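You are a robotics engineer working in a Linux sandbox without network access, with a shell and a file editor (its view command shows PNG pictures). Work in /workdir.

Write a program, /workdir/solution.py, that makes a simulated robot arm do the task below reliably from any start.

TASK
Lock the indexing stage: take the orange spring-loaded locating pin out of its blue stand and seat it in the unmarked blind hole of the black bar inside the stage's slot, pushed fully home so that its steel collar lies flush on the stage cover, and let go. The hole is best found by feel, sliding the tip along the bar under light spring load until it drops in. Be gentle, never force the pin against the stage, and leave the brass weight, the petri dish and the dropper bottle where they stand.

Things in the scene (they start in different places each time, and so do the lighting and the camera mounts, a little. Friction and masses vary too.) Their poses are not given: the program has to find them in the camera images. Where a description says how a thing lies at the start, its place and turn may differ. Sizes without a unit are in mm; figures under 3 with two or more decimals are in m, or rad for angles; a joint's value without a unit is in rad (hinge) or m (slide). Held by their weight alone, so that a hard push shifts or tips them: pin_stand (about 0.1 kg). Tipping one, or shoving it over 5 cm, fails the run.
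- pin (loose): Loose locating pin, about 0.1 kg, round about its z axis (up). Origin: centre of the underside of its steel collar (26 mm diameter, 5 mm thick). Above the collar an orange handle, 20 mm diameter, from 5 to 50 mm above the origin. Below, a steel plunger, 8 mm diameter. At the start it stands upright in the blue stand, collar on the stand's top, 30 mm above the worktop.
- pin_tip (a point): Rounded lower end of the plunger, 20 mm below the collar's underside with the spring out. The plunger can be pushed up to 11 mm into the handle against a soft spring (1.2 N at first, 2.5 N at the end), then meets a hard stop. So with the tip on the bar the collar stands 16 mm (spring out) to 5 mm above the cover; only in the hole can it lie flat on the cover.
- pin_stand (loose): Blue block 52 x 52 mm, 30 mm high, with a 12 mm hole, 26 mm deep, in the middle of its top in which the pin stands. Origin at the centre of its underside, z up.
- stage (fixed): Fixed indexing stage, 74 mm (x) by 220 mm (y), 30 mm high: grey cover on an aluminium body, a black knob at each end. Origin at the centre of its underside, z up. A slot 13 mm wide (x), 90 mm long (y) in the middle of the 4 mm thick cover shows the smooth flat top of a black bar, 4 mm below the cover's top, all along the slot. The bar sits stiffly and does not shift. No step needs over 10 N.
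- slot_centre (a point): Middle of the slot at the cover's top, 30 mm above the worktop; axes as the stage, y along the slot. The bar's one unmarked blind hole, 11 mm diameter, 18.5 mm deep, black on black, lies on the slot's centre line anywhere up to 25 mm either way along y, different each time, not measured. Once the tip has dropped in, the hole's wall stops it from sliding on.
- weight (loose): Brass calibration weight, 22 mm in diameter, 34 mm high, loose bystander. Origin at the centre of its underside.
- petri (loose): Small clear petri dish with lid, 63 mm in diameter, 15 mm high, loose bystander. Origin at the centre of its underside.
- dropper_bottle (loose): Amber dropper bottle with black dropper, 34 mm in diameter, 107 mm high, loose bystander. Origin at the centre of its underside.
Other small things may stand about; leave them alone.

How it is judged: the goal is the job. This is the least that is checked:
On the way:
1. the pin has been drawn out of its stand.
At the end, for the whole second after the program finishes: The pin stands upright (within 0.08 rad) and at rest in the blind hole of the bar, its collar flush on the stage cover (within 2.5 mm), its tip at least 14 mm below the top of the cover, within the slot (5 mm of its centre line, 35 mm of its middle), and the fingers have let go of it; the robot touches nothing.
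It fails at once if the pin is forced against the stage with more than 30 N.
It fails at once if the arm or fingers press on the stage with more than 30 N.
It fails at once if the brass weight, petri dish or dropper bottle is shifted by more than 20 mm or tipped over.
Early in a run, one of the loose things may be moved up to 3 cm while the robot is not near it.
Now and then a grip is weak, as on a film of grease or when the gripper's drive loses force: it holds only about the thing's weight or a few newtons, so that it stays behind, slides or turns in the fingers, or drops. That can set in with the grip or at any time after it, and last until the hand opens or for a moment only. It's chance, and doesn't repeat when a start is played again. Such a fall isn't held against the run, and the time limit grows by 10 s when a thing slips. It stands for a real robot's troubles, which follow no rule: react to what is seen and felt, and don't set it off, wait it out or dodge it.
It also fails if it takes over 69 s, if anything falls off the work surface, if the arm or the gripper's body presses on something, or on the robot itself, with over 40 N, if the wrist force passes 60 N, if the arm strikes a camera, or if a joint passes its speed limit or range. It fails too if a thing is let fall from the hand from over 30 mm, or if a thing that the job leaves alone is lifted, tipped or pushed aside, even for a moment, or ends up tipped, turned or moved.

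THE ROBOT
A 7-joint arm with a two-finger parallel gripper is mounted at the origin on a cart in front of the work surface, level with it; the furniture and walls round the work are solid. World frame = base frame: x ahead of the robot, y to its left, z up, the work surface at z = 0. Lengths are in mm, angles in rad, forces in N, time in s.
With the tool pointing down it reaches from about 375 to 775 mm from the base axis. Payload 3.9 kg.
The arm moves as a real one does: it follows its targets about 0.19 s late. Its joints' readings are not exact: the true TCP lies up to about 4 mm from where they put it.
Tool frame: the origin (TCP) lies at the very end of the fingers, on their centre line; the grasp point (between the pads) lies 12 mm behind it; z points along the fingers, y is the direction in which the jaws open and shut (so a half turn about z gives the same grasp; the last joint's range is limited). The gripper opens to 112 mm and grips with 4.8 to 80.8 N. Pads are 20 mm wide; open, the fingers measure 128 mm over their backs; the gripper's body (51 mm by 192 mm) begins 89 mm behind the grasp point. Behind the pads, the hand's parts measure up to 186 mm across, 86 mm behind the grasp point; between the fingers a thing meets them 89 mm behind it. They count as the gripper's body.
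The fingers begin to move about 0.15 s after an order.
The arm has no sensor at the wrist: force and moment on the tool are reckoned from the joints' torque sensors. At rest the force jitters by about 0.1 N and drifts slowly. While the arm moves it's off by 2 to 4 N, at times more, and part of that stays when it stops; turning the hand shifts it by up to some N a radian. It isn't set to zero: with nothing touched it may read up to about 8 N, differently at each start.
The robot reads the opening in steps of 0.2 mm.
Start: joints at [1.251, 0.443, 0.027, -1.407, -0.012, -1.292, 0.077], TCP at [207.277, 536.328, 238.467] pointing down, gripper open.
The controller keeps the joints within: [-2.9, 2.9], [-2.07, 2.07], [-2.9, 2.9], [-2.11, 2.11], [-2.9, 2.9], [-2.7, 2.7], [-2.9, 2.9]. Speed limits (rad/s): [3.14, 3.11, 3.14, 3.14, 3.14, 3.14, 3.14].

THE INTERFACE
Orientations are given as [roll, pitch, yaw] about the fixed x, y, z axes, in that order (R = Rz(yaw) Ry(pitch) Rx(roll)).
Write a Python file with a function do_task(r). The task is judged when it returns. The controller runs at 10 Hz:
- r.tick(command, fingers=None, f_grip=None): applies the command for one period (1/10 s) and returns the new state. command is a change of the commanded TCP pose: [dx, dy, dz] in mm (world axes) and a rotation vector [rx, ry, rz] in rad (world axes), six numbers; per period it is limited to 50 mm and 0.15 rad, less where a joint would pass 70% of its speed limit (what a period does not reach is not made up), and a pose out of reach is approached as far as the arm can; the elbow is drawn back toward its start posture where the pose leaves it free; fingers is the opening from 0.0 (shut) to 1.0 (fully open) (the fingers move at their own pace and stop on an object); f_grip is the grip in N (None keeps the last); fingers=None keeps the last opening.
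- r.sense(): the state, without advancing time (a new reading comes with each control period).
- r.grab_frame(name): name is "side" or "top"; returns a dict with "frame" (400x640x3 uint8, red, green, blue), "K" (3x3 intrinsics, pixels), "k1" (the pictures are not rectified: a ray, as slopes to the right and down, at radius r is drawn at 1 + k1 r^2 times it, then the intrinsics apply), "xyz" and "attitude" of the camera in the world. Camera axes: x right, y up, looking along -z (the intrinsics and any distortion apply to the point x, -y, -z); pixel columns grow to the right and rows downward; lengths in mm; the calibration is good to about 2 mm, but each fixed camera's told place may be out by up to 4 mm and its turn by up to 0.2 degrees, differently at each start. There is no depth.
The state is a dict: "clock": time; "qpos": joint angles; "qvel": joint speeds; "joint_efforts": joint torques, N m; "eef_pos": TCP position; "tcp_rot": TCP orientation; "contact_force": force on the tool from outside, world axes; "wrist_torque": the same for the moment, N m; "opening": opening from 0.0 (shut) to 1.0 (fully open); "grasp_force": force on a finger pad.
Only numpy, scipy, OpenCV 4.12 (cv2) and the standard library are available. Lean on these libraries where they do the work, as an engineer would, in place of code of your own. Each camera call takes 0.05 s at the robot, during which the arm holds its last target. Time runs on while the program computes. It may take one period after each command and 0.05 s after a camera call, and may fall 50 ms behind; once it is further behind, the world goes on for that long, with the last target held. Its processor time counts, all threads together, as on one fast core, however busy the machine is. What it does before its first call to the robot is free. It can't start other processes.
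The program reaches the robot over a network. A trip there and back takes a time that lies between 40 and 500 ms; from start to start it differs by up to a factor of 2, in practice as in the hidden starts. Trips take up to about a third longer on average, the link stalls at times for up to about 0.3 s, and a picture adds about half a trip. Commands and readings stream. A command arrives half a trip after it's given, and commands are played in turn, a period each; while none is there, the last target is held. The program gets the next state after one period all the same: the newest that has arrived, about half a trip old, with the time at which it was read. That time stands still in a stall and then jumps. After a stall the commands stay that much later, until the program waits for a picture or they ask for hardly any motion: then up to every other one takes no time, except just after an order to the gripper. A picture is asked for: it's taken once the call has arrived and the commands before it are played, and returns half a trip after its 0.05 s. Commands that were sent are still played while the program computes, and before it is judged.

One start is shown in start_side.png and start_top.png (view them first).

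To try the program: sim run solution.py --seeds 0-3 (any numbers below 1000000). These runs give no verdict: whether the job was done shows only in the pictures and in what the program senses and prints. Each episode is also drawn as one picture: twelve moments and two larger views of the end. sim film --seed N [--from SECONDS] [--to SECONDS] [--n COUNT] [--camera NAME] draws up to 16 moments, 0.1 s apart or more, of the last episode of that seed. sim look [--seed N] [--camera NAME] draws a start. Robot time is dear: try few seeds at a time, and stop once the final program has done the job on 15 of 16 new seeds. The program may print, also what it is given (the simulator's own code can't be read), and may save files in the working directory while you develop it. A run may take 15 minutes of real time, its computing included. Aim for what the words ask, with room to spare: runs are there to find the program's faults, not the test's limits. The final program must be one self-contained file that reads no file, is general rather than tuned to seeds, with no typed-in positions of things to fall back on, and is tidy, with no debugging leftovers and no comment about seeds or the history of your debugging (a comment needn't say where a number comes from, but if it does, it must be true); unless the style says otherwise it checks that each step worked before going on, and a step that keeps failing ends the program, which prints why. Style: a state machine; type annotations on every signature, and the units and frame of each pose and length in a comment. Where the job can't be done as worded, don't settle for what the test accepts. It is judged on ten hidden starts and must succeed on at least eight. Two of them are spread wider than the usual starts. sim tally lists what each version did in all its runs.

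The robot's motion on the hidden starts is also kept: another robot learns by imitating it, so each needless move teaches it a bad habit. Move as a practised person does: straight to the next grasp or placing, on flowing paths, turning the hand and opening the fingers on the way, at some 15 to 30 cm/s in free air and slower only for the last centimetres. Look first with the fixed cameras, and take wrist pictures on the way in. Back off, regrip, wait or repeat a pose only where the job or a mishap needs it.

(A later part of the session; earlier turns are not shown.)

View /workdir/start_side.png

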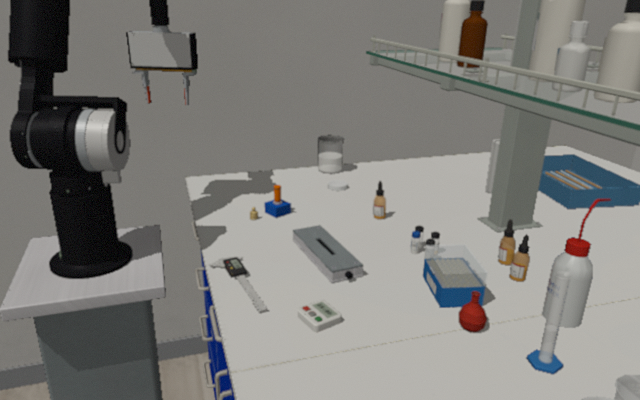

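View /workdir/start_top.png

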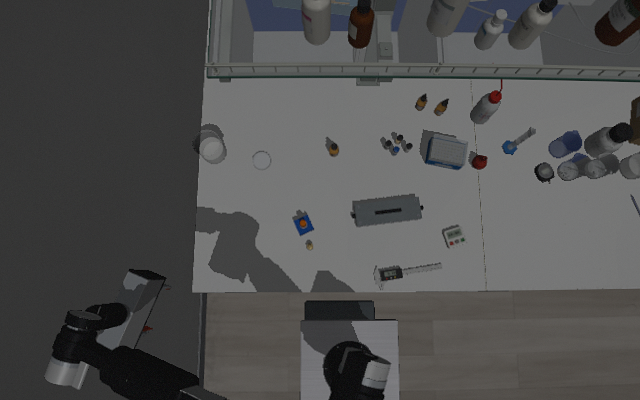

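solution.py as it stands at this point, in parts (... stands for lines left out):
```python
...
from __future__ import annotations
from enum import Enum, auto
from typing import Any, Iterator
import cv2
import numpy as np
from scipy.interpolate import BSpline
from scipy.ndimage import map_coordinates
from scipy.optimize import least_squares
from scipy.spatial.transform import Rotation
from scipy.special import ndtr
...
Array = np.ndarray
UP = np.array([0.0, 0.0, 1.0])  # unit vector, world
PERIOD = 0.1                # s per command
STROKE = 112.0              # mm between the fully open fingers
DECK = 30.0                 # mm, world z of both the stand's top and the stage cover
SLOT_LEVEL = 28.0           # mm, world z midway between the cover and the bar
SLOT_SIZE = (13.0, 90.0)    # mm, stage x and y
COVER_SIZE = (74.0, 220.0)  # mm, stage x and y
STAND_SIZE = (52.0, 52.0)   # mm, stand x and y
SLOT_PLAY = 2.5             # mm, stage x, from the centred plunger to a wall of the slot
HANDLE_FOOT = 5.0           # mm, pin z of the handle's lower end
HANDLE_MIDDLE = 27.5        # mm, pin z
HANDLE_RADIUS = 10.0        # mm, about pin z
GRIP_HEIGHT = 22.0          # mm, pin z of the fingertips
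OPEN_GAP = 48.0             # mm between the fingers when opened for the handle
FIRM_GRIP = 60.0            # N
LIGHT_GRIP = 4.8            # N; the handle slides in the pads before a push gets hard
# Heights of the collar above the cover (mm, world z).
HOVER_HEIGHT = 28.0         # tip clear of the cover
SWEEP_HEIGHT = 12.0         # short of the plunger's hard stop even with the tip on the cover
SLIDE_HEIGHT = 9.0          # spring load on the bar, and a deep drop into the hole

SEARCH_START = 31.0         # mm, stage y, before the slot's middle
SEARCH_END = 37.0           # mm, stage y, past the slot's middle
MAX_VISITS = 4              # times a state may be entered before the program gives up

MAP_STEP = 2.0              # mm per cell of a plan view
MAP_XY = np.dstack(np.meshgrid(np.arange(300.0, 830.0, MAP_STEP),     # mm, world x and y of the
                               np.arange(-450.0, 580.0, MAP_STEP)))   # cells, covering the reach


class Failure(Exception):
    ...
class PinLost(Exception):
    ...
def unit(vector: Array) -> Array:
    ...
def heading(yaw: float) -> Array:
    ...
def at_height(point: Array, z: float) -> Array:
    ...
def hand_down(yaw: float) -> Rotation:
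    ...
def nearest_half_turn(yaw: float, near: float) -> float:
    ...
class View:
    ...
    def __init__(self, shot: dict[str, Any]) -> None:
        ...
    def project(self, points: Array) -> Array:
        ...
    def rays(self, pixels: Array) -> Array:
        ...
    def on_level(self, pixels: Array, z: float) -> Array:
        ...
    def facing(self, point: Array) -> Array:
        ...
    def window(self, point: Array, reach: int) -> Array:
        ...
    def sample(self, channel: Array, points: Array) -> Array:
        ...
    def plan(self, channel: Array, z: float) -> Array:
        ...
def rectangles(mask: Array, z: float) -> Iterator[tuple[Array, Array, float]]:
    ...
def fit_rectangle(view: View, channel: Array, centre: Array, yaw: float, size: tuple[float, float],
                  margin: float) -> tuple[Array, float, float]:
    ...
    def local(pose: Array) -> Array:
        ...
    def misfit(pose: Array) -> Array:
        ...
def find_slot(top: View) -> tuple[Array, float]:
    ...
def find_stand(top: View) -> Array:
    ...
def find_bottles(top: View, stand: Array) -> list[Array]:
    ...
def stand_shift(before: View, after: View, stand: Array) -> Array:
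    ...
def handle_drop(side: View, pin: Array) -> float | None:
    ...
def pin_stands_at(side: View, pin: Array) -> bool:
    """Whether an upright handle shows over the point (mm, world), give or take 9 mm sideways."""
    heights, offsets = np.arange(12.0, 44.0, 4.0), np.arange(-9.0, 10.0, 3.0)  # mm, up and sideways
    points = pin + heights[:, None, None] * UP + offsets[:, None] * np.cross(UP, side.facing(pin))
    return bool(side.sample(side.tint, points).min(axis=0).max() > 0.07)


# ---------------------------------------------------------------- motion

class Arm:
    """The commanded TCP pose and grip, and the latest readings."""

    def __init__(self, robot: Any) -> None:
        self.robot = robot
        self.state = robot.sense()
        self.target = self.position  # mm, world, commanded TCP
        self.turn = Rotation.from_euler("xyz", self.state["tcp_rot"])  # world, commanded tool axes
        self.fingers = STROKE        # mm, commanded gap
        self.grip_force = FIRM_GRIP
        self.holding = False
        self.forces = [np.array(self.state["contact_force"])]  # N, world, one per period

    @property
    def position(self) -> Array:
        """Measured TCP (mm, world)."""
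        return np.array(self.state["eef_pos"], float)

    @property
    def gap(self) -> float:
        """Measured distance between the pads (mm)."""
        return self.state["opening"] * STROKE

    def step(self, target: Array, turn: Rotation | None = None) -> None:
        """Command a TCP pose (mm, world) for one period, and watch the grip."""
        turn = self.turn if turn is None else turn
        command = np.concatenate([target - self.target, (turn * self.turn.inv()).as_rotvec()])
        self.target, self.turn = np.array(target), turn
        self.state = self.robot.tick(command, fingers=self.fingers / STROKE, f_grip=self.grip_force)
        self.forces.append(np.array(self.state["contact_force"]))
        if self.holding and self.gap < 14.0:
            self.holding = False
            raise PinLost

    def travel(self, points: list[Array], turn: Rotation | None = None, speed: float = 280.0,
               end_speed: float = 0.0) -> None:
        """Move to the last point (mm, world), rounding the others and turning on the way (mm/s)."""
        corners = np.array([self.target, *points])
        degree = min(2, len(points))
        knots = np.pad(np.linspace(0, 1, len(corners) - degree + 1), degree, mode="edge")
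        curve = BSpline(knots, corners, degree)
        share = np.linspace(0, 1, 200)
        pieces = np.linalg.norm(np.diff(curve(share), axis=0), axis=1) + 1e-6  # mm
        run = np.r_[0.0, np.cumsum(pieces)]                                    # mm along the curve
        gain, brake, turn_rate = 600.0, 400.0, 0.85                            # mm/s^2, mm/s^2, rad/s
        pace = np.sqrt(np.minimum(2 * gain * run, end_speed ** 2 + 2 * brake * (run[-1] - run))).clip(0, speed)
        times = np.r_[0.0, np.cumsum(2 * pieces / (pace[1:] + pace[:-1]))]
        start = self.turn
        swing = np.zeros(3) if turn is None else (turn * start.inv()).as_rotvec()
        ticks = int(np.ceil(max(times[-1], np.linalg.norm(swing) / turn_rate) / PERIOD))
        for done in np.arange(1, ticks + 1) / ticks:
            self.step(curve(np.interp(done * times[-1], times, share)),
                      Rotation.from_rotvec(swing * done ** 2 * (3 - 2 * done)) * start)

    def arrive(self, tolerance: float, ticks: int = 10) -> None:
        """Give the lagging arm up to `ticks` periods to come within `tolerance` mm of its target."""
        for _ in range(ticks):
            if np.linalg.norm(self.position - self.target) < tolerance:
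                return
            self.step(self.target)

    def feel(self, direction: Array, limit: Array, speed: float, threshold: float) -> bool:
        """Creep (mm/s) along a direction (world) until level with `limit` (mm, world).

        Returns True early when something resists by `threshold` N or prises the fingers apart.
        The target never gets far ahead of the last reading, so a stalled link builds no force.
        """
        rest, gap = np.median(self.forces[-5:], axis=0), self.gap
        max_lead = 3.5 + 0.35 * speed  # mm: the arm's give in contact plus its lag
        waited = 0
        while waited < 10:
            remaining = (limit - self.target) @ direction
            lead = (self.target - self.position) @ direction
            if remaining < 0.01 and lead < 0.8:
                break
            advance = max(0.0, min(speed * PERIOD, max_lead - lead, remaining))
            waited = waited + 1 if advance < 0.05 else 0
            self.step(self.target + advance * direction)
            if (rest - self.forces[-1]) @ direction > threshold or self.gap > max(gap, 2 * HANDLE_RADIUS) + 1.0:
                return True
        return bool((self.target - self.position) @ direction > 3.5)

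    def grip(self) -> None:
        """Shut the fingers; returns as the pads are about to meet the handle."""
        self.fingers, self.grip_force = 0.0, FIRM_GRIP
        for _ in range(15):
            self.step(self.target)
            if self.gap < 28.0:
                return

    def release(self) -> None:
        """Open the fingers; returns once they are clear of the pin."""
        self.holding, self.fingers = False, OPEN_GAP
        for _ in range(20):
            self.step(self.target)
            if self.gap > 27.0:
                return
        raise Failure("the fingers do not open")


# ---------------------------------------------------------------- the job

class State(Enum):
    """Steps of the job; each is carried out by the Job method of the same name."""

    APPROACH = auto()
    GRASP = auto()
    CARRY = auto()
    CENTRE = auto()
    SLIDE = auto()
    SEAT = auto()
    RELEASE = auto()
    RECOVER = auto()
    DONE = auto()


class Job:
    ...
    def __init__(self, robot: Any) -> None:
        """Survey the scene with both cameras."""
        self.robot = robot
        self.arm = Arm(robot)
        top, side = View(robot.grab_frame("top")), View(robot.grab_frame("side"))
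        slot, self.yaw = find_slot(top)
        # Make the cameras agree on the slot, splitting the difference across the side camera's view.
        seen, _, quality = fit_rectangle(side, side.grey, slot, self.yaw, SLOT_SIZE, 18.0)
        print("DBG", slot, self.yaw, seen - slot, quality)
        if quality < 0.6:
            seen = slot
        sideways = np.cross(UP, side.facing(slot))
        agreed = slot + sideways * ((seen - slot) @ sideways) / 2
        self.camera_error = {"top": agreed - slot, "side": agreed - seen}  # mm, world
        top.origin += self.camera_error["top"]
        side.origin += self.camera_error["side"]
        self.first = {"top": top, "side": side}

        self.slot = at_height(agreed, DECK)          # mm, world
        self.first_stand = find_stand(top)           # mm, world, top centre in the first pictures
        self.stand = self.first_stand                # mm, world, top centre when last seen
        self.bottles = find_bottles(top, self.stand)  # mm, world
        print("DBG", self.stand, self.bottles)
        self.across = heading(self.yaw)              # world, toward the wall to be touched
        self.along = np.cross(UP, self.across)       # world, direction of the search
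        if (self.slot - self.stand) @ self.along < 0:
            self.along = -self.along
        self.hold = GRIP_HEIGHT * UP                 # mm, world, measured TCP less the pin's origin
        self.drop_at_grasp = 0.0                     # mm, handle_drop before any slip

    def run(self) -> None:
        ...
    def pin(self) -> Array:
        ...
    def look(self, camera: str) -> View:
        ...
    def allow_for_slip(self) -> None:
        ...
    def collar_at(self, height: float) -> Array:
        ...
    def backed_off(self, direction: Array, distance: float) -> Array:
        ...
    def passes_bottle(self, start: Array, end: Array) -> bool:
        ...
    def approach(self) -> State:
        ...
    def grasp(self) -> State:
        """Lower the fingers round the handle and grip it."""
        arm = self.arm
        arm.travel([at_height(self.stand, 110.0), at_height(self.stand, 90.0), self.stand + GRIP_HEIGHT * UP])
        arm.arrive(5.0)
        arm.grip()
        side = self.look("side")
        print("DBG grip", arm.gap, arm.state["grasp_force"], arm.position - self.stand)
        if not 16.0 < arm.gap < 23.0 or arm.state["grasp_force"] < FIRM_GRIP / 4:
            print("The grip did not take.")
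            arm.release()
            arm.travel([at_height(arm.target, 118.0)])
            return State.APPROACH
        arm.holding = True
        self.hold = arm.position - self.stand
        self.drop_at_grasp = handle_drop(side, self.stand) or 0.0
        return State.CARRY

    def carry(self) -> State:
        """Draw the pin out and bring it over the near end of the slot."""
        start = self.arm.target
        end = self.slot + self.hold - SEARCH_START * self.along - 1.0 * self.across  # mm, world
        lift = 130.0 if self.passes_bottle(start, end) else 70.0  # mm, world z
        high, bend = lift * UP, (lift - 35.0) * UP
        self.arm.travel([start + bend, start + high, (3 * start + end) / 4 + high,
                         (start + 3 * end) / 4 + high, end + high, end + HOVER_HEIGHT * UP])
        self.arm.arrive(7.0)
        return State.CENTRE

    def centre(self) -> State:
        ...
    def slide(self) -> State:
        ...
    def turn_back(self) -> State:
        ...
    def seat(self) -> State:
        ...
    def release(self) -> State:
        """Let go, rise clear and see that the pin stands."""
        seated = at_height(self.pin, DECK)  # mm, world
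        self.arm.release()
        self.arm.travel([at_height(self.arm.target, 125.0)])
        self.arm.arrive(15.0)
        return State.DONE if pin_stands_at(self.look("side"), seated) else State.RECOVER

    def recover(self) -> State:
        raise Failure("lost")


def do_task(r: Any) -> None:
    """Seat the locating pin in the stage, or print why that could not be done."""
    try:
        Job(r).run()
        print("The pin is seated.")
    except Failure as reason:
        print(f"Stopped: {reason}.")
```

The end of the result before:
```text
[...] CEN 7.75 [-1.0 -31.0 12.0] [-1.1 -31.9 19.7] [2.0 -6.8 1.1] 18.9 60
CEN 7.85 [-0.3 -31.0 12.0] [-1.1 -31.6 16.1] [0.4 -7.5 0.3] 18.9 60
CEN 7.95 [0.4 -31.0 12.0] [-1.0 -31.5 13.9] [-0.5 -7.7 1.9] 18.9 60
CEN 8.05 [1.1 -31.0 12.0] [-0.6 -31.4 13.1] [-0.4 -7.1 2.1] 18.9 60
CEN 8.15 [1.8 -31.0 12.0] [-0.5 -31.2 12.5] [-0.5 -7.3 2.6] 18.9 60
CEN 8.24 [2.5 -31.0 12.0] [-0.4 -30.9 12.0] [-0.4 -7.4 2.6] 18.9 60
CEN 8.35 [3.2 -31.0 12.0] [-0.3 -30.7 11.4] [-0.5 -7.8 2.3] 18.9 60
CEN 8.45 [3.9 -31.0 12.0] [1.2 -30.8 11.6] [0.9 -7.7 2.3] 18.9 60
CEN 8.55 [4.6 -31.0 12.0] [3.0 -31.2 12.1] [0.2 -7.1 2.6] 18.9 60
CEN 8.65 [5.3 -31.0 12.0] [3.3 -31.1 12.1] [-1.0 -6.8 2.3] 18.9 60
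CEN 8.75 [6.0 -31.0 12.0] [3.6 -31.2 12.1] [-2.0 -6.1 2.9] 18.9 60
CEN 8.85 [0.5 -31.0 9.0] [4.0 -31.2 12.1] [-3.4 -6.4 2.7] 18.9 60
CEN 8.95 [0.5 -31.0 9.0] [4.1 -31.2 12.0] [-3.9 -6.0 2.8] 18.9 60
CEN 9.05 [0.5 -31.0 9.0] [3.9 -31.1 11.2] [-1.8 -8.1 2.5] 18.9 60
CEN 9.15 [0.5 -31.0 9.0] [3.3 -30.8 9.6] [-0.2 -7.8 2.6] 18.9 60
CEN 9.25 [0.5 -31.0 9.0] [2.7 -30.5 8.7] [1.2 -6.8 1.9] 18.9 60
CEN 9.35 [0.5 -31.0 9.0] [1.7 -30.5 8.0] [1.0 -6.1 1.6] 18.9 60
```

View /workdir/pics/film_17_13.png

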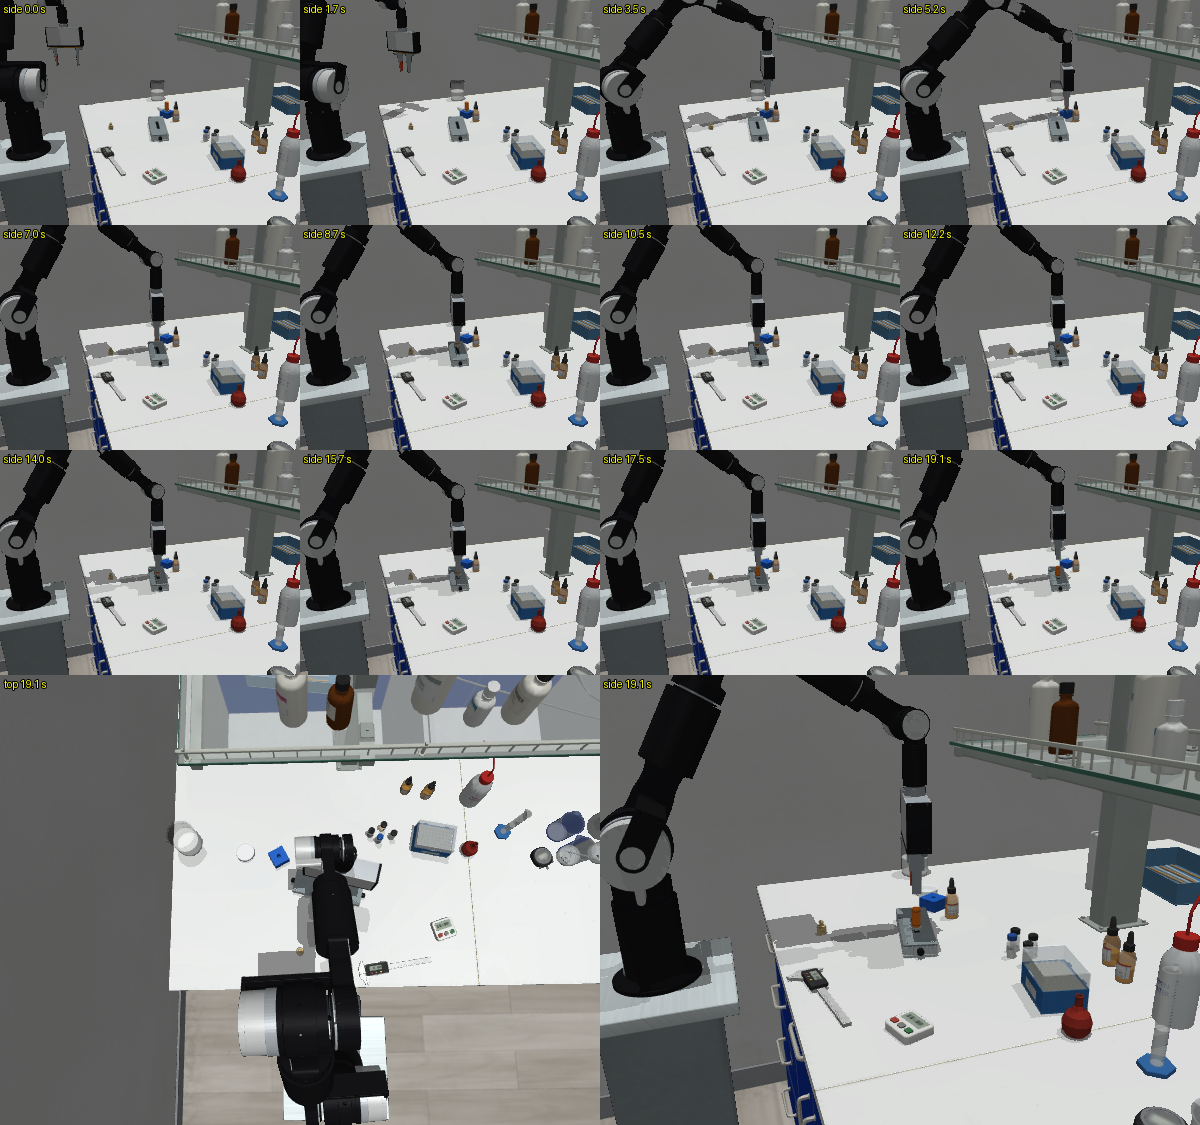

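```bash
cd /workdir; cat > ed.py <<'E'
s=open("solution.py").read()
def rep(a,b):
    global s
    assert s.count(a)==1,(s.count(a),a); s=s.replace(a,b)
rep('''        """Shut the fingers; returns as the pads are about to meet the handle."""''',
'''        """Shut the fingers, easing upward so as not to press the pin down; returns as the pads meet it."""''')
rep('''            self.step(self.target)
            if self.gap < 28.0:''','''            self.step(self.target + 0.6 * UP)
            if self.gap < 28.0:''')
rep('''        arm.grip()
        side = self.look("side")
''','''        arm.grip()
        self.hold = arm.position - self.stand
        side = self.look("side")
''')
rep('''        self.hold = arm.position - self.stand
        self.drop_at_grasp = handle_drop(side, self.stand) or 0.0''','''        self.drop_at_grasp = handle_drop(side, self.pin) or 0.0''')
rep('''        start = self.arm.target
''','''        start = self.collar_at(0.0)  # mm, world
''')
rep('''130.0 if self.passes_bottle(start, end) else 70.0''','''140.0 if self.passes_bottle(start, end) else 80.0''')
rep('''(lift - 35.0) * UP
        self.arm.travel([start + bend, start + high, (3 * start + end) / 4 + high,
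                         (start + 3 * end) / 4 + high, end + high, end + HOVER_HEIGHT * UP])''',
'''(lift - 50.0) * UP
        self.arm.travel([start + bend, start + high, end + high, end + bend, end + HOVER_HEIGHT * UP])''')
rep('''    RECOVER = auto()
''','''    RECOVER = auto()
    PICK_UP = auto()
    STAND_UP = auto()
''')
rep('''        self.arm = Arm(robot)
''','''        self.arm = Arm(robot)
        self.home = self.arm.position  # mm, world; here the arm hides nothing from the cameras
''')
rep('''# ---------------------------------------------------------------- motion
''','''def handle_centre(top: View, side: View, near: Array) -> Array:
    """Middle (mm, world) of an upright handle close to `near` (mm, world), from both cameras."""
    rays = []
    for view, reach in ((side, 13), (top, 8)):
        pixels = view.window(near, reach)
        red, green, blue = view.image[pixels[:, 1], pixels[:, 0]].T
        orange = np.minimum(red - green, green - blue) / (red + green + blue + 30)  # low on the red pads
        weights = np.clip(orange / np.abs(orange.max()) - 0.4, 1e-9, 0.2)
        rays.append(view.rays(np.average(pixels, axis=0, weights=weights))[0])
    # The side camera gives the line of sight, and the top camera the distance along it.
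    system = np.column_stack([rays[0], -rays[1], np.cross(UP, side.facing(near))])
    return side.origin + rays[0] * np.linalg.solve(system, top.origin - side.origin)[0]


def find_fallen_handle(before: View, top: View, z: float) -> tuple[Array, Array]:
    """Middle (mm, world, at height z) and axis of a lying handle that is new in the top picture."""
    tint = top.plan(top.tint, z)
    fresh = cv2.GaussianBlur(np.minimum(tint, tint - cv2.dilate(before.plan(before.tint, z), None)), (0, 0), 3.0)
    fresh[np.linalg.norm(MAP_XY, axis=2) > 775.0] = 0.0
    _, peak, _, (column, row) = cv2.minMaxLoc(fresh)
    if peak < 0.06:
        raise Failure("the fallen pin is not in sight within reach")
    labels = cv2.connectedComponents((tint > 0.6 * peak).astype(np.uint8))[1]
    middle, axes = cv2.PCACompute(MAP_XY[labels == labels[row, column]], None)
    return at_height(middle[0], z), at_height(axes[0], 0.0)


def plunger_evidence(view: View, middle: Array, direction: Array) -> float:
    """How strongly a thin rod shows beyond the handle at `middle` (mm, world) in a direction (world)."""
    rod = middle + np.arange(30.0, 45.0, 2.0)[:, None] * direction  # mm, world
    beside = 9.0 * unit(np.cross(direction, view.origin - middle))  # mm, world
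    on, left, right = (np.log(view.sample(view.grey, rod + k * beside) + 10) for k in (0, 1, -1))
    return float(np.minimum(np.abs(on - left), np.abs(on - right)).mean())


# ---------------------------------------------------------------- motion
''')
rep('''    def recover(self) -> State:
        raise Failure("lost")
''','''    def recover(self) -> State:
        """Open the empty hand and see whether the pin has stayed in its stand."""
        self.arm.fingers = OPEN_GAP
        self.arm.travel([at_height(self.arm.target, max(self.arm.target[2], 130.0))])
        return State.APPROACH if pin_stands_at(self.look("side"), self.stand) else State.PICK_UP

    def find_fallen_pin(self) -> tuple[Array, Array]:
        """The handle's middle (mm, world) once the pin lies still, and the direction of its tip."""
        last = np.full(3, np.inf)
        for _ in range(25):
            top = self.look("top")
            middle, axis = find_fallen_handle(self.first["top"], top, LYING_HEIGHT)
            if np.linalg.norm(middle - last) < 1.0:
                break
            last = middle
            for _ in range(3):
                self.arm.step(self.arm.target)
        else:
            raise Failure("the fallen pin keeps rolling")
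        self.stand = find_stand(top)
        on_stage = np.abs(np.array([self.across, self.along]) @ (middle - self.slot)) < np.array(COVER_SIZE) / 2
        if on_stage.all() or np.linalg.norm((middle - self.stand)[:2]) < STAND_SIZE[0] / 2:
            middle, axis = find_fallen_handle(self.first["top"], top, DECK + LYING_HEIGHT)
        views = (top, self.look("side"))
        print("DBG fallen", middle, axis, [[round(plunger_evidence(v, middle, d), 3) for v in views] for d in (axis, -axis)])
        return middle, max((axis, -axis), key=lambda tip: sum(plunger_evidence(v, middle, tip) for v in views))

    def pick_up(self) -> State:
        """Pick the fallen pin up with a leaning hand, and swing it upright over the stand."""
        arm = self.arm
        arm.travel([at_height(arm.target, self.home[2]), self.home], hand_down(self.yaw))
        arm.arrive(20.0)
        middle, tip = self.find_fallen_pin()
        yaw = nearest_half_turn(np.arctan2(tip[1], tip[0]), np.arctan2(middle[1], middle[0]))
        leaning = Rotation.from_rotvec(PICK_LEAN * np.cross(tip, UP)) * hand_down(yaw)
        grasp = middle + 3.0 * tip - 2.0 * UP  # mm, world; the fingers' corners stay 5 mm off the surface
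        arm.travel([at_height(grasp, 200.0), at_height(grasp, 120.0)], leaning, end_speed=80.0)
        arm.travel([grasp + 2.0 * UP], speed=150.0)
        arm.arrive(3.0)
        arm.step(grasp)
        arm.arrive(1.0, ticks=4)
        arm.grip()
        arm.holding = True
        in_hand = leaning.inv().apply(middle - arm.position)  # mm, tool frame, the handle's middle

        # The wrist ends up to the robot's left of the stand, where the arm can lean furthest.
        left = unit(np.cross(UP, self.stand))
        end_yaw = np.arctan2(self.stand[1], self.stand[0]) + np.copysign(np.pi / 2, heading(yaw) @ tip)
        upright = Rotation.from_rotvec((np.pi / 2 + LYING_SLOPE - PICK_LEAN) * np.cross(UP, left)) * hand_down(end_yaw)
        self.hold = HANDLE_MIDDLE * UP - upright.apply(in_hand)
        arm.travel([at_height(grasp, 130.0)], end_speed=80.0)
        arm.travel([at_height(grasp, 200.0), at_height(self.stand, 200.0)], hand_down(end_yaw))
        arm.travel([self.stand + self.hold + 2 * HOVER_HEIGHT * UP], upright)
        return State.STAND_UP

    def stand_up(self) -> State:
        """Guide the pin back into its stand by sight, and let go to take it again from above."""
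        arm = self.arm
        arm.grip_force = FIRM_GRIP
        arm.travel([self.collar_at(HOVER_HEIGHT + 5.0)])
        arm.arrive(1.5)
        known = self.first_stand + HANDLE_MIDDLE * UP                                  # mm, world
        bias = handle_centre(self.first["top"], self.first["side"], known) - known     # mm, world
        seen = handle_centre(self.look("top"), self.look("side"), self.pin + HANDLE_MIDDLE * UP)
        print("DBG standup", bias, seen - bias - self.pin - HANDLE_MIDDLE * UP, arm.state["qpos"])
        self.hold = arm.position - (seen - bias - HANDLE_MIDDLE * UP)
        over = self.stand + self.hold                                                  # mm, world
        arm.travel([over + HOVER_HEIGHT * UP, over + (SWEEP_HEIGHT + 2.0) * UP], speed=25.0)
        arm.arrive(1.5)
        arm.grip_force = LIGHT_GRIP
        arm.feel(-UP, self.collar_at(-3.0), 14.0, 6.0)
        print("DBG stood", self.pin - self.stand)
        if self.pin[2] > DECK + 5.0:
            print("The tip missed the stand's hole.")
            return State.STAND_UP
        arm.release()
        clear = arm.target + arm.turn.apply([0.0, 0.0, -30.0]) + 40.0 * UP             # mm, world
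        arm.travel([clear, at_height(clear, 130.0)], end_speed=80.0)
        arm.travel([at_height(self.stand, 160.0)], hand_down(self.yaw))
        return State.APPROACH
''')
rep('''MAX_VISITS = 4 ''','''LYING_HEIGHT = 11.0         # mm, world z, from a surface to the middle of a handle lying on it
LYING_SLOPE = 0.06          # rad by which the collar props up the tip of a lying pin
PICK_LEAN = 0.45            # rad off the vertical when picking up a lying pin
MAX_VISITS = 4 ''')
open("solution.py","w").write(s)
E
python3 ed.py; cat > inj_drop.txt <<'E'
def inject(j,k):
    if J["s"]=="CARRY" and not J.get("done"):
        if 8<=J["n"]<=11: k["fingers"]=0.3
        if J["n"]==11: J["done"]=1
E
cat solution.py harness.txt inj_drop.txt > dev_drop.py; sim run dev_drop.py --seeds 14-16
```

```text
seed 14: ran (40.39 s, 0.15 s of it while the program computed)
  peaks (forces smoothed over 0.04 s; joint_speed as a share of its limit): {'wrist_N': 10.25, 'joint_speed': 0.52}
  printed:
    DBG [430.5   0.1  28. ] 0.36102880056778197 [-1.4 -6.5  0. ] 0.9494928224755866
    DBG [625.1 340.   30. ] [array([680., 134.,  55.]), array([ 669., -432.,   55.])]
    DBG shift [-0.1 -0.1] 0.9934069514274597
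    DBG grip 18.943086529884027 59.99796450935719 [-0.1  0.3 21.4]
    The pin left the fingers during CARRY.
    DBG fallen [504.9 162.5  11. ] [0.6 0.8 0. ] [[0.319, 0.188], [0.003, 0.148]]
    DBG standup [ 3.1  2.1 -0.4] [-3.5  5.3 -0.8] [ 1.   1.3 -0.3 -0.9 -0.8 -1.6 -0.9]
    DBG stood [ 1.2 -0.7  1.9]
    DBG shift [0.4 0.2] 0.9886230230331421
    DBG grip 18.943086529884027 59.98895440614433 [ 0.1  0.3 21.5]
    DBG drop -4.0 -2.0
    DBG wall True -0.7738298378086217
    DBG hole -1.7430429863922339
    DBG seat True -1.3000853792177125
    The pin is seated.
    data/r275398.pkl min grip 0.0
    {'APPROACH': 2, 'GRASP': 4, 'CARRY': 3, 'RECOVER': 1, 'PICK_UP': 3, 'STAND_UP': 10, 'CENTRE': 5, 'SLIDE': 10, 'SEAT': 9, 'RELEASE': 9}
seed 15: ran (49.95 s, 0.28 s of it while the program computed)
  peaks (forces smoothed over 0.04 s; joint_speed as a share of its limit): {'wrist_N': 5.59, 'joint_speed': 0.69}
  printed:
    DBG [471.5  22.4  28. ] -0.45498781919373166 [-0.8 -2.8  0. ] 0.9522454273111385
    DBG [439.1 192.7  30. ] [array([641., 150.,  55.]), array([ 670., -435.,   55.])]
    DBG shift [-0.1  0.1] 0.9946800470352173
    DBG grip 18.943086529884027 59.97985163035082 [ 0.3  0.2 23.3]
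    The pin left the fingers during CARRY.
    DBG fallen [406.5 119.5  11. ] [ 1.  -0.1  0. ] [[0.097, 0.131], [0.003, 0.03]]
    The pin left the fingers during PICK_UP.
    DBG fallen [407.3 120.5  11. ] [1.  0.1 0. ] [[0.09, 0.158], [0.003, 0.055]]
    The pin left the fingers during PICK_UP.
    DBG fallen [407.7 120.7  11. ] [1.  0.1 0. ] [[0.1, 0.159], [0.005, 0.063]]
    The pin left the fingers during PICK_UP.
    DBG fallen [408.4 123.9  11. ] [1.  0.1 0. ] [[0.063, 0.165], [0.001, 0.065]]
    The pin left the fingers during PICK_UP.
    Stopped: RECOVER was tried 4 times without success.
    data/r277769.pkl min grip 0.0
    {'APPROACH': 3, 'GRASP': 3, 'CARRY': 4, 'RECOVER': 2, 'PICK_UP': 5}
seed 16: ran (40.22 s, 0.13 s of it while the program computed)
  peaks (forces smoothed over 0.04 s; joint_speed as a share of its limit): {'wrist_N': 15.46, 'joint_speed': 0.7}
  printed:
    DBG [418.  -46.5  28. ] -0.15276057429051576 [1.8 3.  0. ] 0.9647201617527027
    DBG [532.5 198.4  30. ] [array([720.,  79.,  55.]), array([ 668., -437.,   55.])]
    DBG shift [0.  0.1] 0.996314525604248
    DBG grip 18.943086529884027 59.89676266821334 [ 0.2  0.1 23.4]
    The pin left the fingers during CARRY.
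    DBG fallen [443.8 116.6  11. ] [0.3 0.9 0. ] [[0.126, 0.167], [0.087, 0.004]]
    DBG standup [ 1.7  1.  -0.6] [-10.   -6.4  -7.2] [ 1.1  1.1 -0.3 -1.4 -0.7 -1.4 -0.6]
    DBG stood [-4.7  9.1  6.3]
    The tip missed the stand's hole.
    DBG standup [ 1.7  1.  -0.6] [-0.1 -3.3  4.3] [ 1.1  1.1 -0.3 -1.4 -0.7 -1.4 -0.6]
    DBG stood [-4.8  9.  10.1]
    The tip missed the stand's hole.
    DBG standup [ 1.7  1.  -0.6] [-0.3 -0.3  1. ] [ 1.1  1.1 -0.3 -1.4 -0.7 -1.4 -0.6]
    DBG stood [-4.9  8.5  9.4]
    The tip missed the stand's hole.
    DBG standup [ 1.7  1.  -0.6] [-0.1 -1.5  0.7] [ 1.1  1.1 -0.3 -1.4 -0.7 -1.4 -0.6]
    DBG stood [-4.9  8.8  9.1]
    The tip missed the stand's hole.
    Stopped: STAND_UP was tried 4 times without success.
    data/r274280.pkl min grip 0.0
    {'APPROACH': 5, 'GRASP': 5, 'CARRY': 7, 'RECOVER': 6, 'PICK_UP': 6, 'STAND_UP': 18}
seed 14 drawn, picture: /workdir/pics/film_20_14.png
seed 15 drawn, picture: /workdir/pics/film_20_15.png
seed 16 drawn, picture: /workdir/pics/film_20_16.png
3 run
```

```bash
cd /workdir; python3 - <<'E'
import pickle,numpy as np,glob
from scipy.spatial.transform import Rotation as R
np.set_printoptions(precision=2,suppress=True,linewidth=200)
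A=[];B=[]
for n in (277769,274280,275398):
    log,pics,j=pickle.load(open(f"data/r{n}.pkl","rb")); print(n)
    for t,c,s in log[::4]:
        if n!=275398 and t=="PICK_UP" and s["clock"]<23: print(round(s["clock"],1),c.round(),(s["eef_pos"]-c).round(),s["qpos"],s["tcp_rot"],round(s["opening"]*112))
        q=s["qpos"]; M=R.identity(); z=[[0,0,1]]
        for i,(ax,sg) in enumerate(zip("zyzyzyz",[1,1,1,-1,1,-1,1])):
            M=M*R.from_euler(ax,sg*q[i])
            if i%2: z.append(M.apply([0,0,1]))
        A.append(np.array(z).T);B.append(s["eef_pos"])
x=np.linalg.lstsq(np.vstack(A),np.hstack(B),rcond=None); print(x[0],(np.vstack(A)@x[0]-np.hstack(B)).std())
E
```

View /workdir/pics/film_20_14.png

```text
277769
7.2 [483.  52. 142.] [  1.  -1. -11.] [ 0.32  0.42 -0.18 -1.78  0.09 -0.95  0.56] [ 3.14 -0.   -0.46] 48
7.6 [448. 113. 194.] [ 28. -51. -32.] [ 0.34  0.36 -0.16 -1.77  0.07 -1.02  0.61] [ 3.14 -0.   -0.46] 48
8.0 [394. 208. 218.] [ 41. -62. -10.] [ 0.51  0.26 -0.12 -1.77  0.03 -1.1   0.84] [-3.13 -0.01 -0.46] 48
8.4 [339. 305. 230.] [ 40. -64.  -4.] [ 0.7   0.21 -0.05 -1.78  0.01 -1.15  1.1 ] [-3.14 -0.   -0.46] 48
8.8 [283. 402. 235.] [ 40. -65.   3.] [ 0.87  0.21  0.03 -1.73 -0.01 -1.18  1.36] [-3.13 -0.   -0.46] 48
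9.2 [232. 493. 238.] [ 36. -58.   6.] [ 1.02  0.29  0.09 -1.62 -0.03 -1.23  1.58] [-3.13 -0.   -0.46] 48
9.6 [209. 533. 238.] [ 15. -22.   7.] [ 1.13  0.38  0.13 -1.49 -0.05 -1.27  1.73] [-3.13 -0.   -0.46] 48
10.1 [207. 536. 238.] [-1.  1.  1.] [ 1.18  0.42  0.14 -1.43 -0.06 -1.29  1.77] [-3.14 -0.   -0.45] 48
10.9 [228. 494. 234.] [-17.  34.   1.] [ 1.19  0.42  0.11 -1.45 -0.06 -1.28  1.75] [ 3.14 -0.01 -0.45] 48
11.3 [275. 396. 222.] [-35.  67.   7.] [ 1.18  0.33  0.05 -1.61 -0.09 -1.2   1.64] [-3.13 -0.07 -0.39] 48
11.7 [323. 298. 207.] [-35.  70.  11.] [ 1.15  0.21 -0.04 -1.84 -0.18 -1.05  1.49] [-3.12 -0.17 -0.3 ] 48
12.1 [370. 201. 182.] [-32.  67.  17.] [ 1.14  0.11 -0.18 -2.06 -0.32 -0.86  1.34] [-3.12 -0.29 -0.19] 48
12.5 [406. 127. 141.] [-40.  63.  23.] [ 1.57  0.3  -0.88 -2.11 -0.02 -0.61  0.88] [-3.13 -0.33 -0.12] 48
12.9 [410. 119. 109.] [-26.  36.  22.] [ 1.58  0.61 -1.17 -2.11  0.7  -0.54  0.09] [-3.14 -0.37 -0.08] 48
13.3 [410. 119.  54.] [-28.  32.  42.] [ 1.5   0.93 -1.34 -2.11  1.25 -0.75 -0.42] [-3.14 -0.37 -0.09] 48
13.7 [410. 119.  13.] [-10.  38.  36.] [ 1.42  1.23 -1.43 -2.11  1.58 -0.96 -0.66] [ 3.14 -0.39 -0.08] 48
14.1 [410. 119.  11.] [-8. 40. 11.] [ 1.4   1.28 -1.39 -2.11  1.65 -0.96 -0.69] [ 3.13 -0.38 -0.08] 48
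14.5 [410. 119.  11.] [-8. 39.  9.] [ 1.39  1.29 -1.39 -2.11  1.65 -0.96 -0.69] [ 3.13 -0.37 -0.08] 48
14.9 [410. 119.   9.] [-8. 39. 11.] [ 1.39  1.29 -1.39 -2.11  1.65 -0.96 -0.69] [ 3.13 -0.37 -0.08] 48
15.3 [410. 119.   9.] [-8. 39.  9.] [ 1.39  1.29 -1.38 -2.11  1.66 -0.96 -0.69] [ 3.13 -0.37 -0.08] 48
15.7 [410. 119.  11.] [-8. 39.  6.] [ 1.39  1.29 -1.38 -2.11  1.66 -0.96 -0.69] [ 3.13 -0.37 -0.08] 31
17.4 [401. 138. 171.] [ -1.  21. -24.] [ 1.46  1.15 -1.62 -1.99  1.32 -1.11 -0.48] [ 3.13 -0.36 -0.09] 48
17.8 [357. 228. 212.] [ 22. -23. -15.] [ 1.54  1.14 -1.72 -1.87  1.19 -1.27 -0.23] [-3.14 -0.31 -0.14] 48
18.2 [309. 326. 228.] [ 25. -28.   1.] [ 1.69  1.09 -1.68 -1.68  1.05 -1.4   0.2 ] [-3.13 -0.22 -0.23] 48
18.6 [261. 425. 236.] [ 26. -29.   7.] [ 1.75  1.01 -1.53 -1.47  0.95 -1.49  0.61] [-3.13 -0.11 -0.32] 48
19.0 [221. 508. 238.] [ 15. -12.  10.] [ 1.74  0.95 -1.32 -1.25  0.89 -1.56  0.99] [ 3.14 -0.01 -0.4 ] 48
19.4 [207. 536. 238.] [-3. 22. 10.] [ 1.7   0.9  -1.11 -1.1   0.82 -1.57  1.23] [ 3.12  0.05 -0.46] 48
19.8 [207. 536. 238.] [-11.  37.  11.] [ 1.66  0.84 -0.94 -1.08  0.71 -1.54  1.34] [ 3.12  0.07 -0.48] 48
20.2 [207. 536. 238.] [-11.  39.  13.] [ 1.63  0.78 -0.81 -1.09  0.6  -1.5   1.4 ] [ 3.12  0.07 -0.48] 48
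20.8 [207. 536. 238.] [-9. 38.  9.] [ 1.58  0.72 -0.67 -1.12  0.5  -1.46  1.46] [ 3.12  0.08 -0.48] 48
21.6 [219. 512. 236.] [-19.  59.  10.] [ 1.55  0.68 -0.57 -1.14  0.43 -1.44  1.49] [ 3.12  0.07 -0.48] 48
22.0 [263. 421. 226.] [-39. 101.  16.] [ 1.53  0.59 -0.53 -1.3   0.32 -1.35  1.42] [ 3.13  0.03 -0.43] 48
22.4 [311. 323. 211.] [-44. 109.  19.] [ 1.51  0.44 -0.53 -1.54  0.17 -1.19  1.28] [-3.13 -0.06 -0.32] 48
22.8 [359. 226. 190.] [-44. 109.  24.] [ 1.48  0.31 -0.56 -1.8   0.   -0.99  1.14] [-3.12 -0.18 -0.19] 48
274280
7.0 [422. -16. 133.] [ 0.  0. -3.] [ 0.24  0.31 -0.23 -1.95  0.09 -0.89  0.12] [-3.14 -0.   -0.15] 48
7.4 [406.  25. 181.] [ 14. -35. -33.] [ 0.26  0.28 -0.23 -1.93  0.08 -0.94  0.15] [ 3.14  0.   -0.16] 48
7.8 [368. 122. 211.] [ 29. -66. -15.] [ 0.41  0.17 -0.2  -1.92  0.04 -1.05  0.36] [-3.14 -0.01 -0.16] 48
8.2 [329. 222. 225.] [ 30. -70.  -6.] [ 0.6   0.1  -0.1  -1.93  0.01 -1.11  0.65] [-3.14 -0.01 -0.16] 48
8.6 [290. 323. 233.] [ 29. -69.   1.] [ 0.77  0.1   0.01 -1.88 -0.   -1.15  0.93] [-3.13 -0.01 -0.16] 48
9.0 [250. 425. 237.] [ 30. -69.   4.] [ 0.91  0.17  0.09 -1.78 -0.02 -1.18  1.17] [-3.13 -0.01 -0.16] 48
9.4 [218. 508. 238.] [ 23. -52.   7.] [ 1.04  0.29  0.15 -1.61 -0.05 -1.23  1.37] [-3.13 -0.01 -0.16] 48
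9.8 [207. 536. 238.] [  8. -15.   6.] [ 1.13  0.38  0.17 -1.48 -0.07 -1.28  1.47] [-3.13 -0.01 -0.16] 48
10.7 [209. 533. 238.] [-1.  3.  1.] [ 1.16  0.42  0.16 -1.44 -0.07 -1.29  1.48] [ 3.14 -0.   -0.15] 48
11.1 [242. 475. 232.] [-29.  46.   2.] [ 1.16  0.4   0.14 -1.49 -0.07 -1.26  1.41] [-3.14 -0.01 -0.1 ] 48
11.5 [295. 381. 220.] [-39.  65.   6.] [ 1.09  0.26  0.08 -1.71 -0.07 -1.1   1.08] [-3.1  -0.07  0.11] 48
11.9 [349. 288. 205.] [-37.  65.  10.] [ 0.95  0.12 -0.01 -1.93 -0.02 -0.89  0.51] [-3.06 -0.18  0.43] 48
12.3 [401. 196. 181.] [-39.  68.  17.] [ 0.74  0.08 -0.13 -2.04  0.2  -0.75 -0.3 ] [-3.06 -0.3   0.77] 48
12.7 [440. 127. 141.] [-31.  53.  31.] [ 0.44  0.16 -0.2  -2.04  0.51 -0.76 -1.15] [-3.1  -0.39  1.04] 48
13.1 [445. 119. 109.] [-8. 12. 22.] [ 0.22  0.29 -0.19 -2.02  0.67 -0.78 -1.62] [-3.13 -0.44  1.18] 48
13.5 [445. 119.  54.] [-4. 10. 42.] [ 0.18  0.36 -0.16 -2.05  0.75 -0.72 -1.75] [-3.14 -0.44  1.2 ] 48
13.9 [445. 119.  13.] [-4. 10. 27.] [ 0.13  0.47 -0.13 -2.08  0.89 -0.62 -1.93] [-3.14 -0.44  1.2 ] 48
14.3 [445. 119.  11.] [-5. 10.  4.] [ 0.11  0.52 -0.11 -2.09  0.96 -0.58 -2.01] [-3.13 -0.44  1.2 ] 48
14.7 [445. 119.  11.] [-5.  9.  3.] [ 0.11  0.53 -0.11 -2.09  0.96 -0.58 -2.02] [-3.13 -0.44  1.2 ] 48
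15.1 [445. 119.   9.] [-5.  9.  5.] [ 0.11  0.53 -0.11 -2.09  0.96 -0.58 -2.02] [-3.13 -0.44  1.2 ] 48
15.5 [445. 119.   9.] [-5.  9.  3.] [ 0.1   0.53 -0.11 -2.09  0.97 -0.57 -2.02] [-3.13 -0.44  1.2 ] 48
15.9 [445. 119.  11.] [-5.  9.  0.] [ 0.1   0.53 -0.11 -2.09  0.97 -0.57 -2.02] [-3.13 -0.44  1.2 ] 32
16.3 [445. 119.  35.] [ -7.   9. -21.] [ 0.11  0.53 -0.11 -2.09  0.96 -0.58 -2.01] [-3.13 -0.44  1.19] 19
16.7 [445. 119. 109.] [ -7.   9. -49.] [ 0.17  0.44 -0.18 -2.06  0.85 -0.67 -1.87] [-3.13 -0.44  1.19] 19
17.1 [445. 120. 140.] [ -7.   9. -17.] [ 0.25  0.32 -0.25 -2.01  0.72 -0.79 -1.69] [-3.13 -0.44  1.2 ] 19
17.5 [484. 152. 192.] [-39. -19. -32.] [ 0.34  0.29 -0.26 -1.91  0.53 -0.9  -1.57] [ 3.13 -0.36  1.34] 19
17.9 [526. 188. 200.] [-31. -17.   3.] [ 0.46  0.36 -0.19 -1.64  0.24 -1.08 -1.47] [ 3.1  -0.15  1.65] 19
18.3 [530. 192. 195.] [-7.  5. 11.] [ 0.51  0.45 -0.12 -1.5   0.06 -1.18 -1.48] [ 3.12 -0.    1.86] 19
18.7 [527. 191. 156.] [-2. 11. 36.] [ 0.64  0.5  -0.14 -1.51 -0.12 -1.17 -1.32] [3.13 0.18 1.88] 19
19.1 [524. 190. 116.] [-3. 13. 28.] [ 0.94  0.71 -0.26 -1.54 -0.44 -1.19 -0.94] [3.12 0.62 1.88] 19
19.5 [523. 190. 103.] [-6. 12.  8.] [ 1.1   1.   -0.33 -1.48 -0.62 -1.34 -0.7 ] [3.09 1.05 1.87] 19
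275398
[305.07 419.73 386.87 322.74] 32.52827843877076
```

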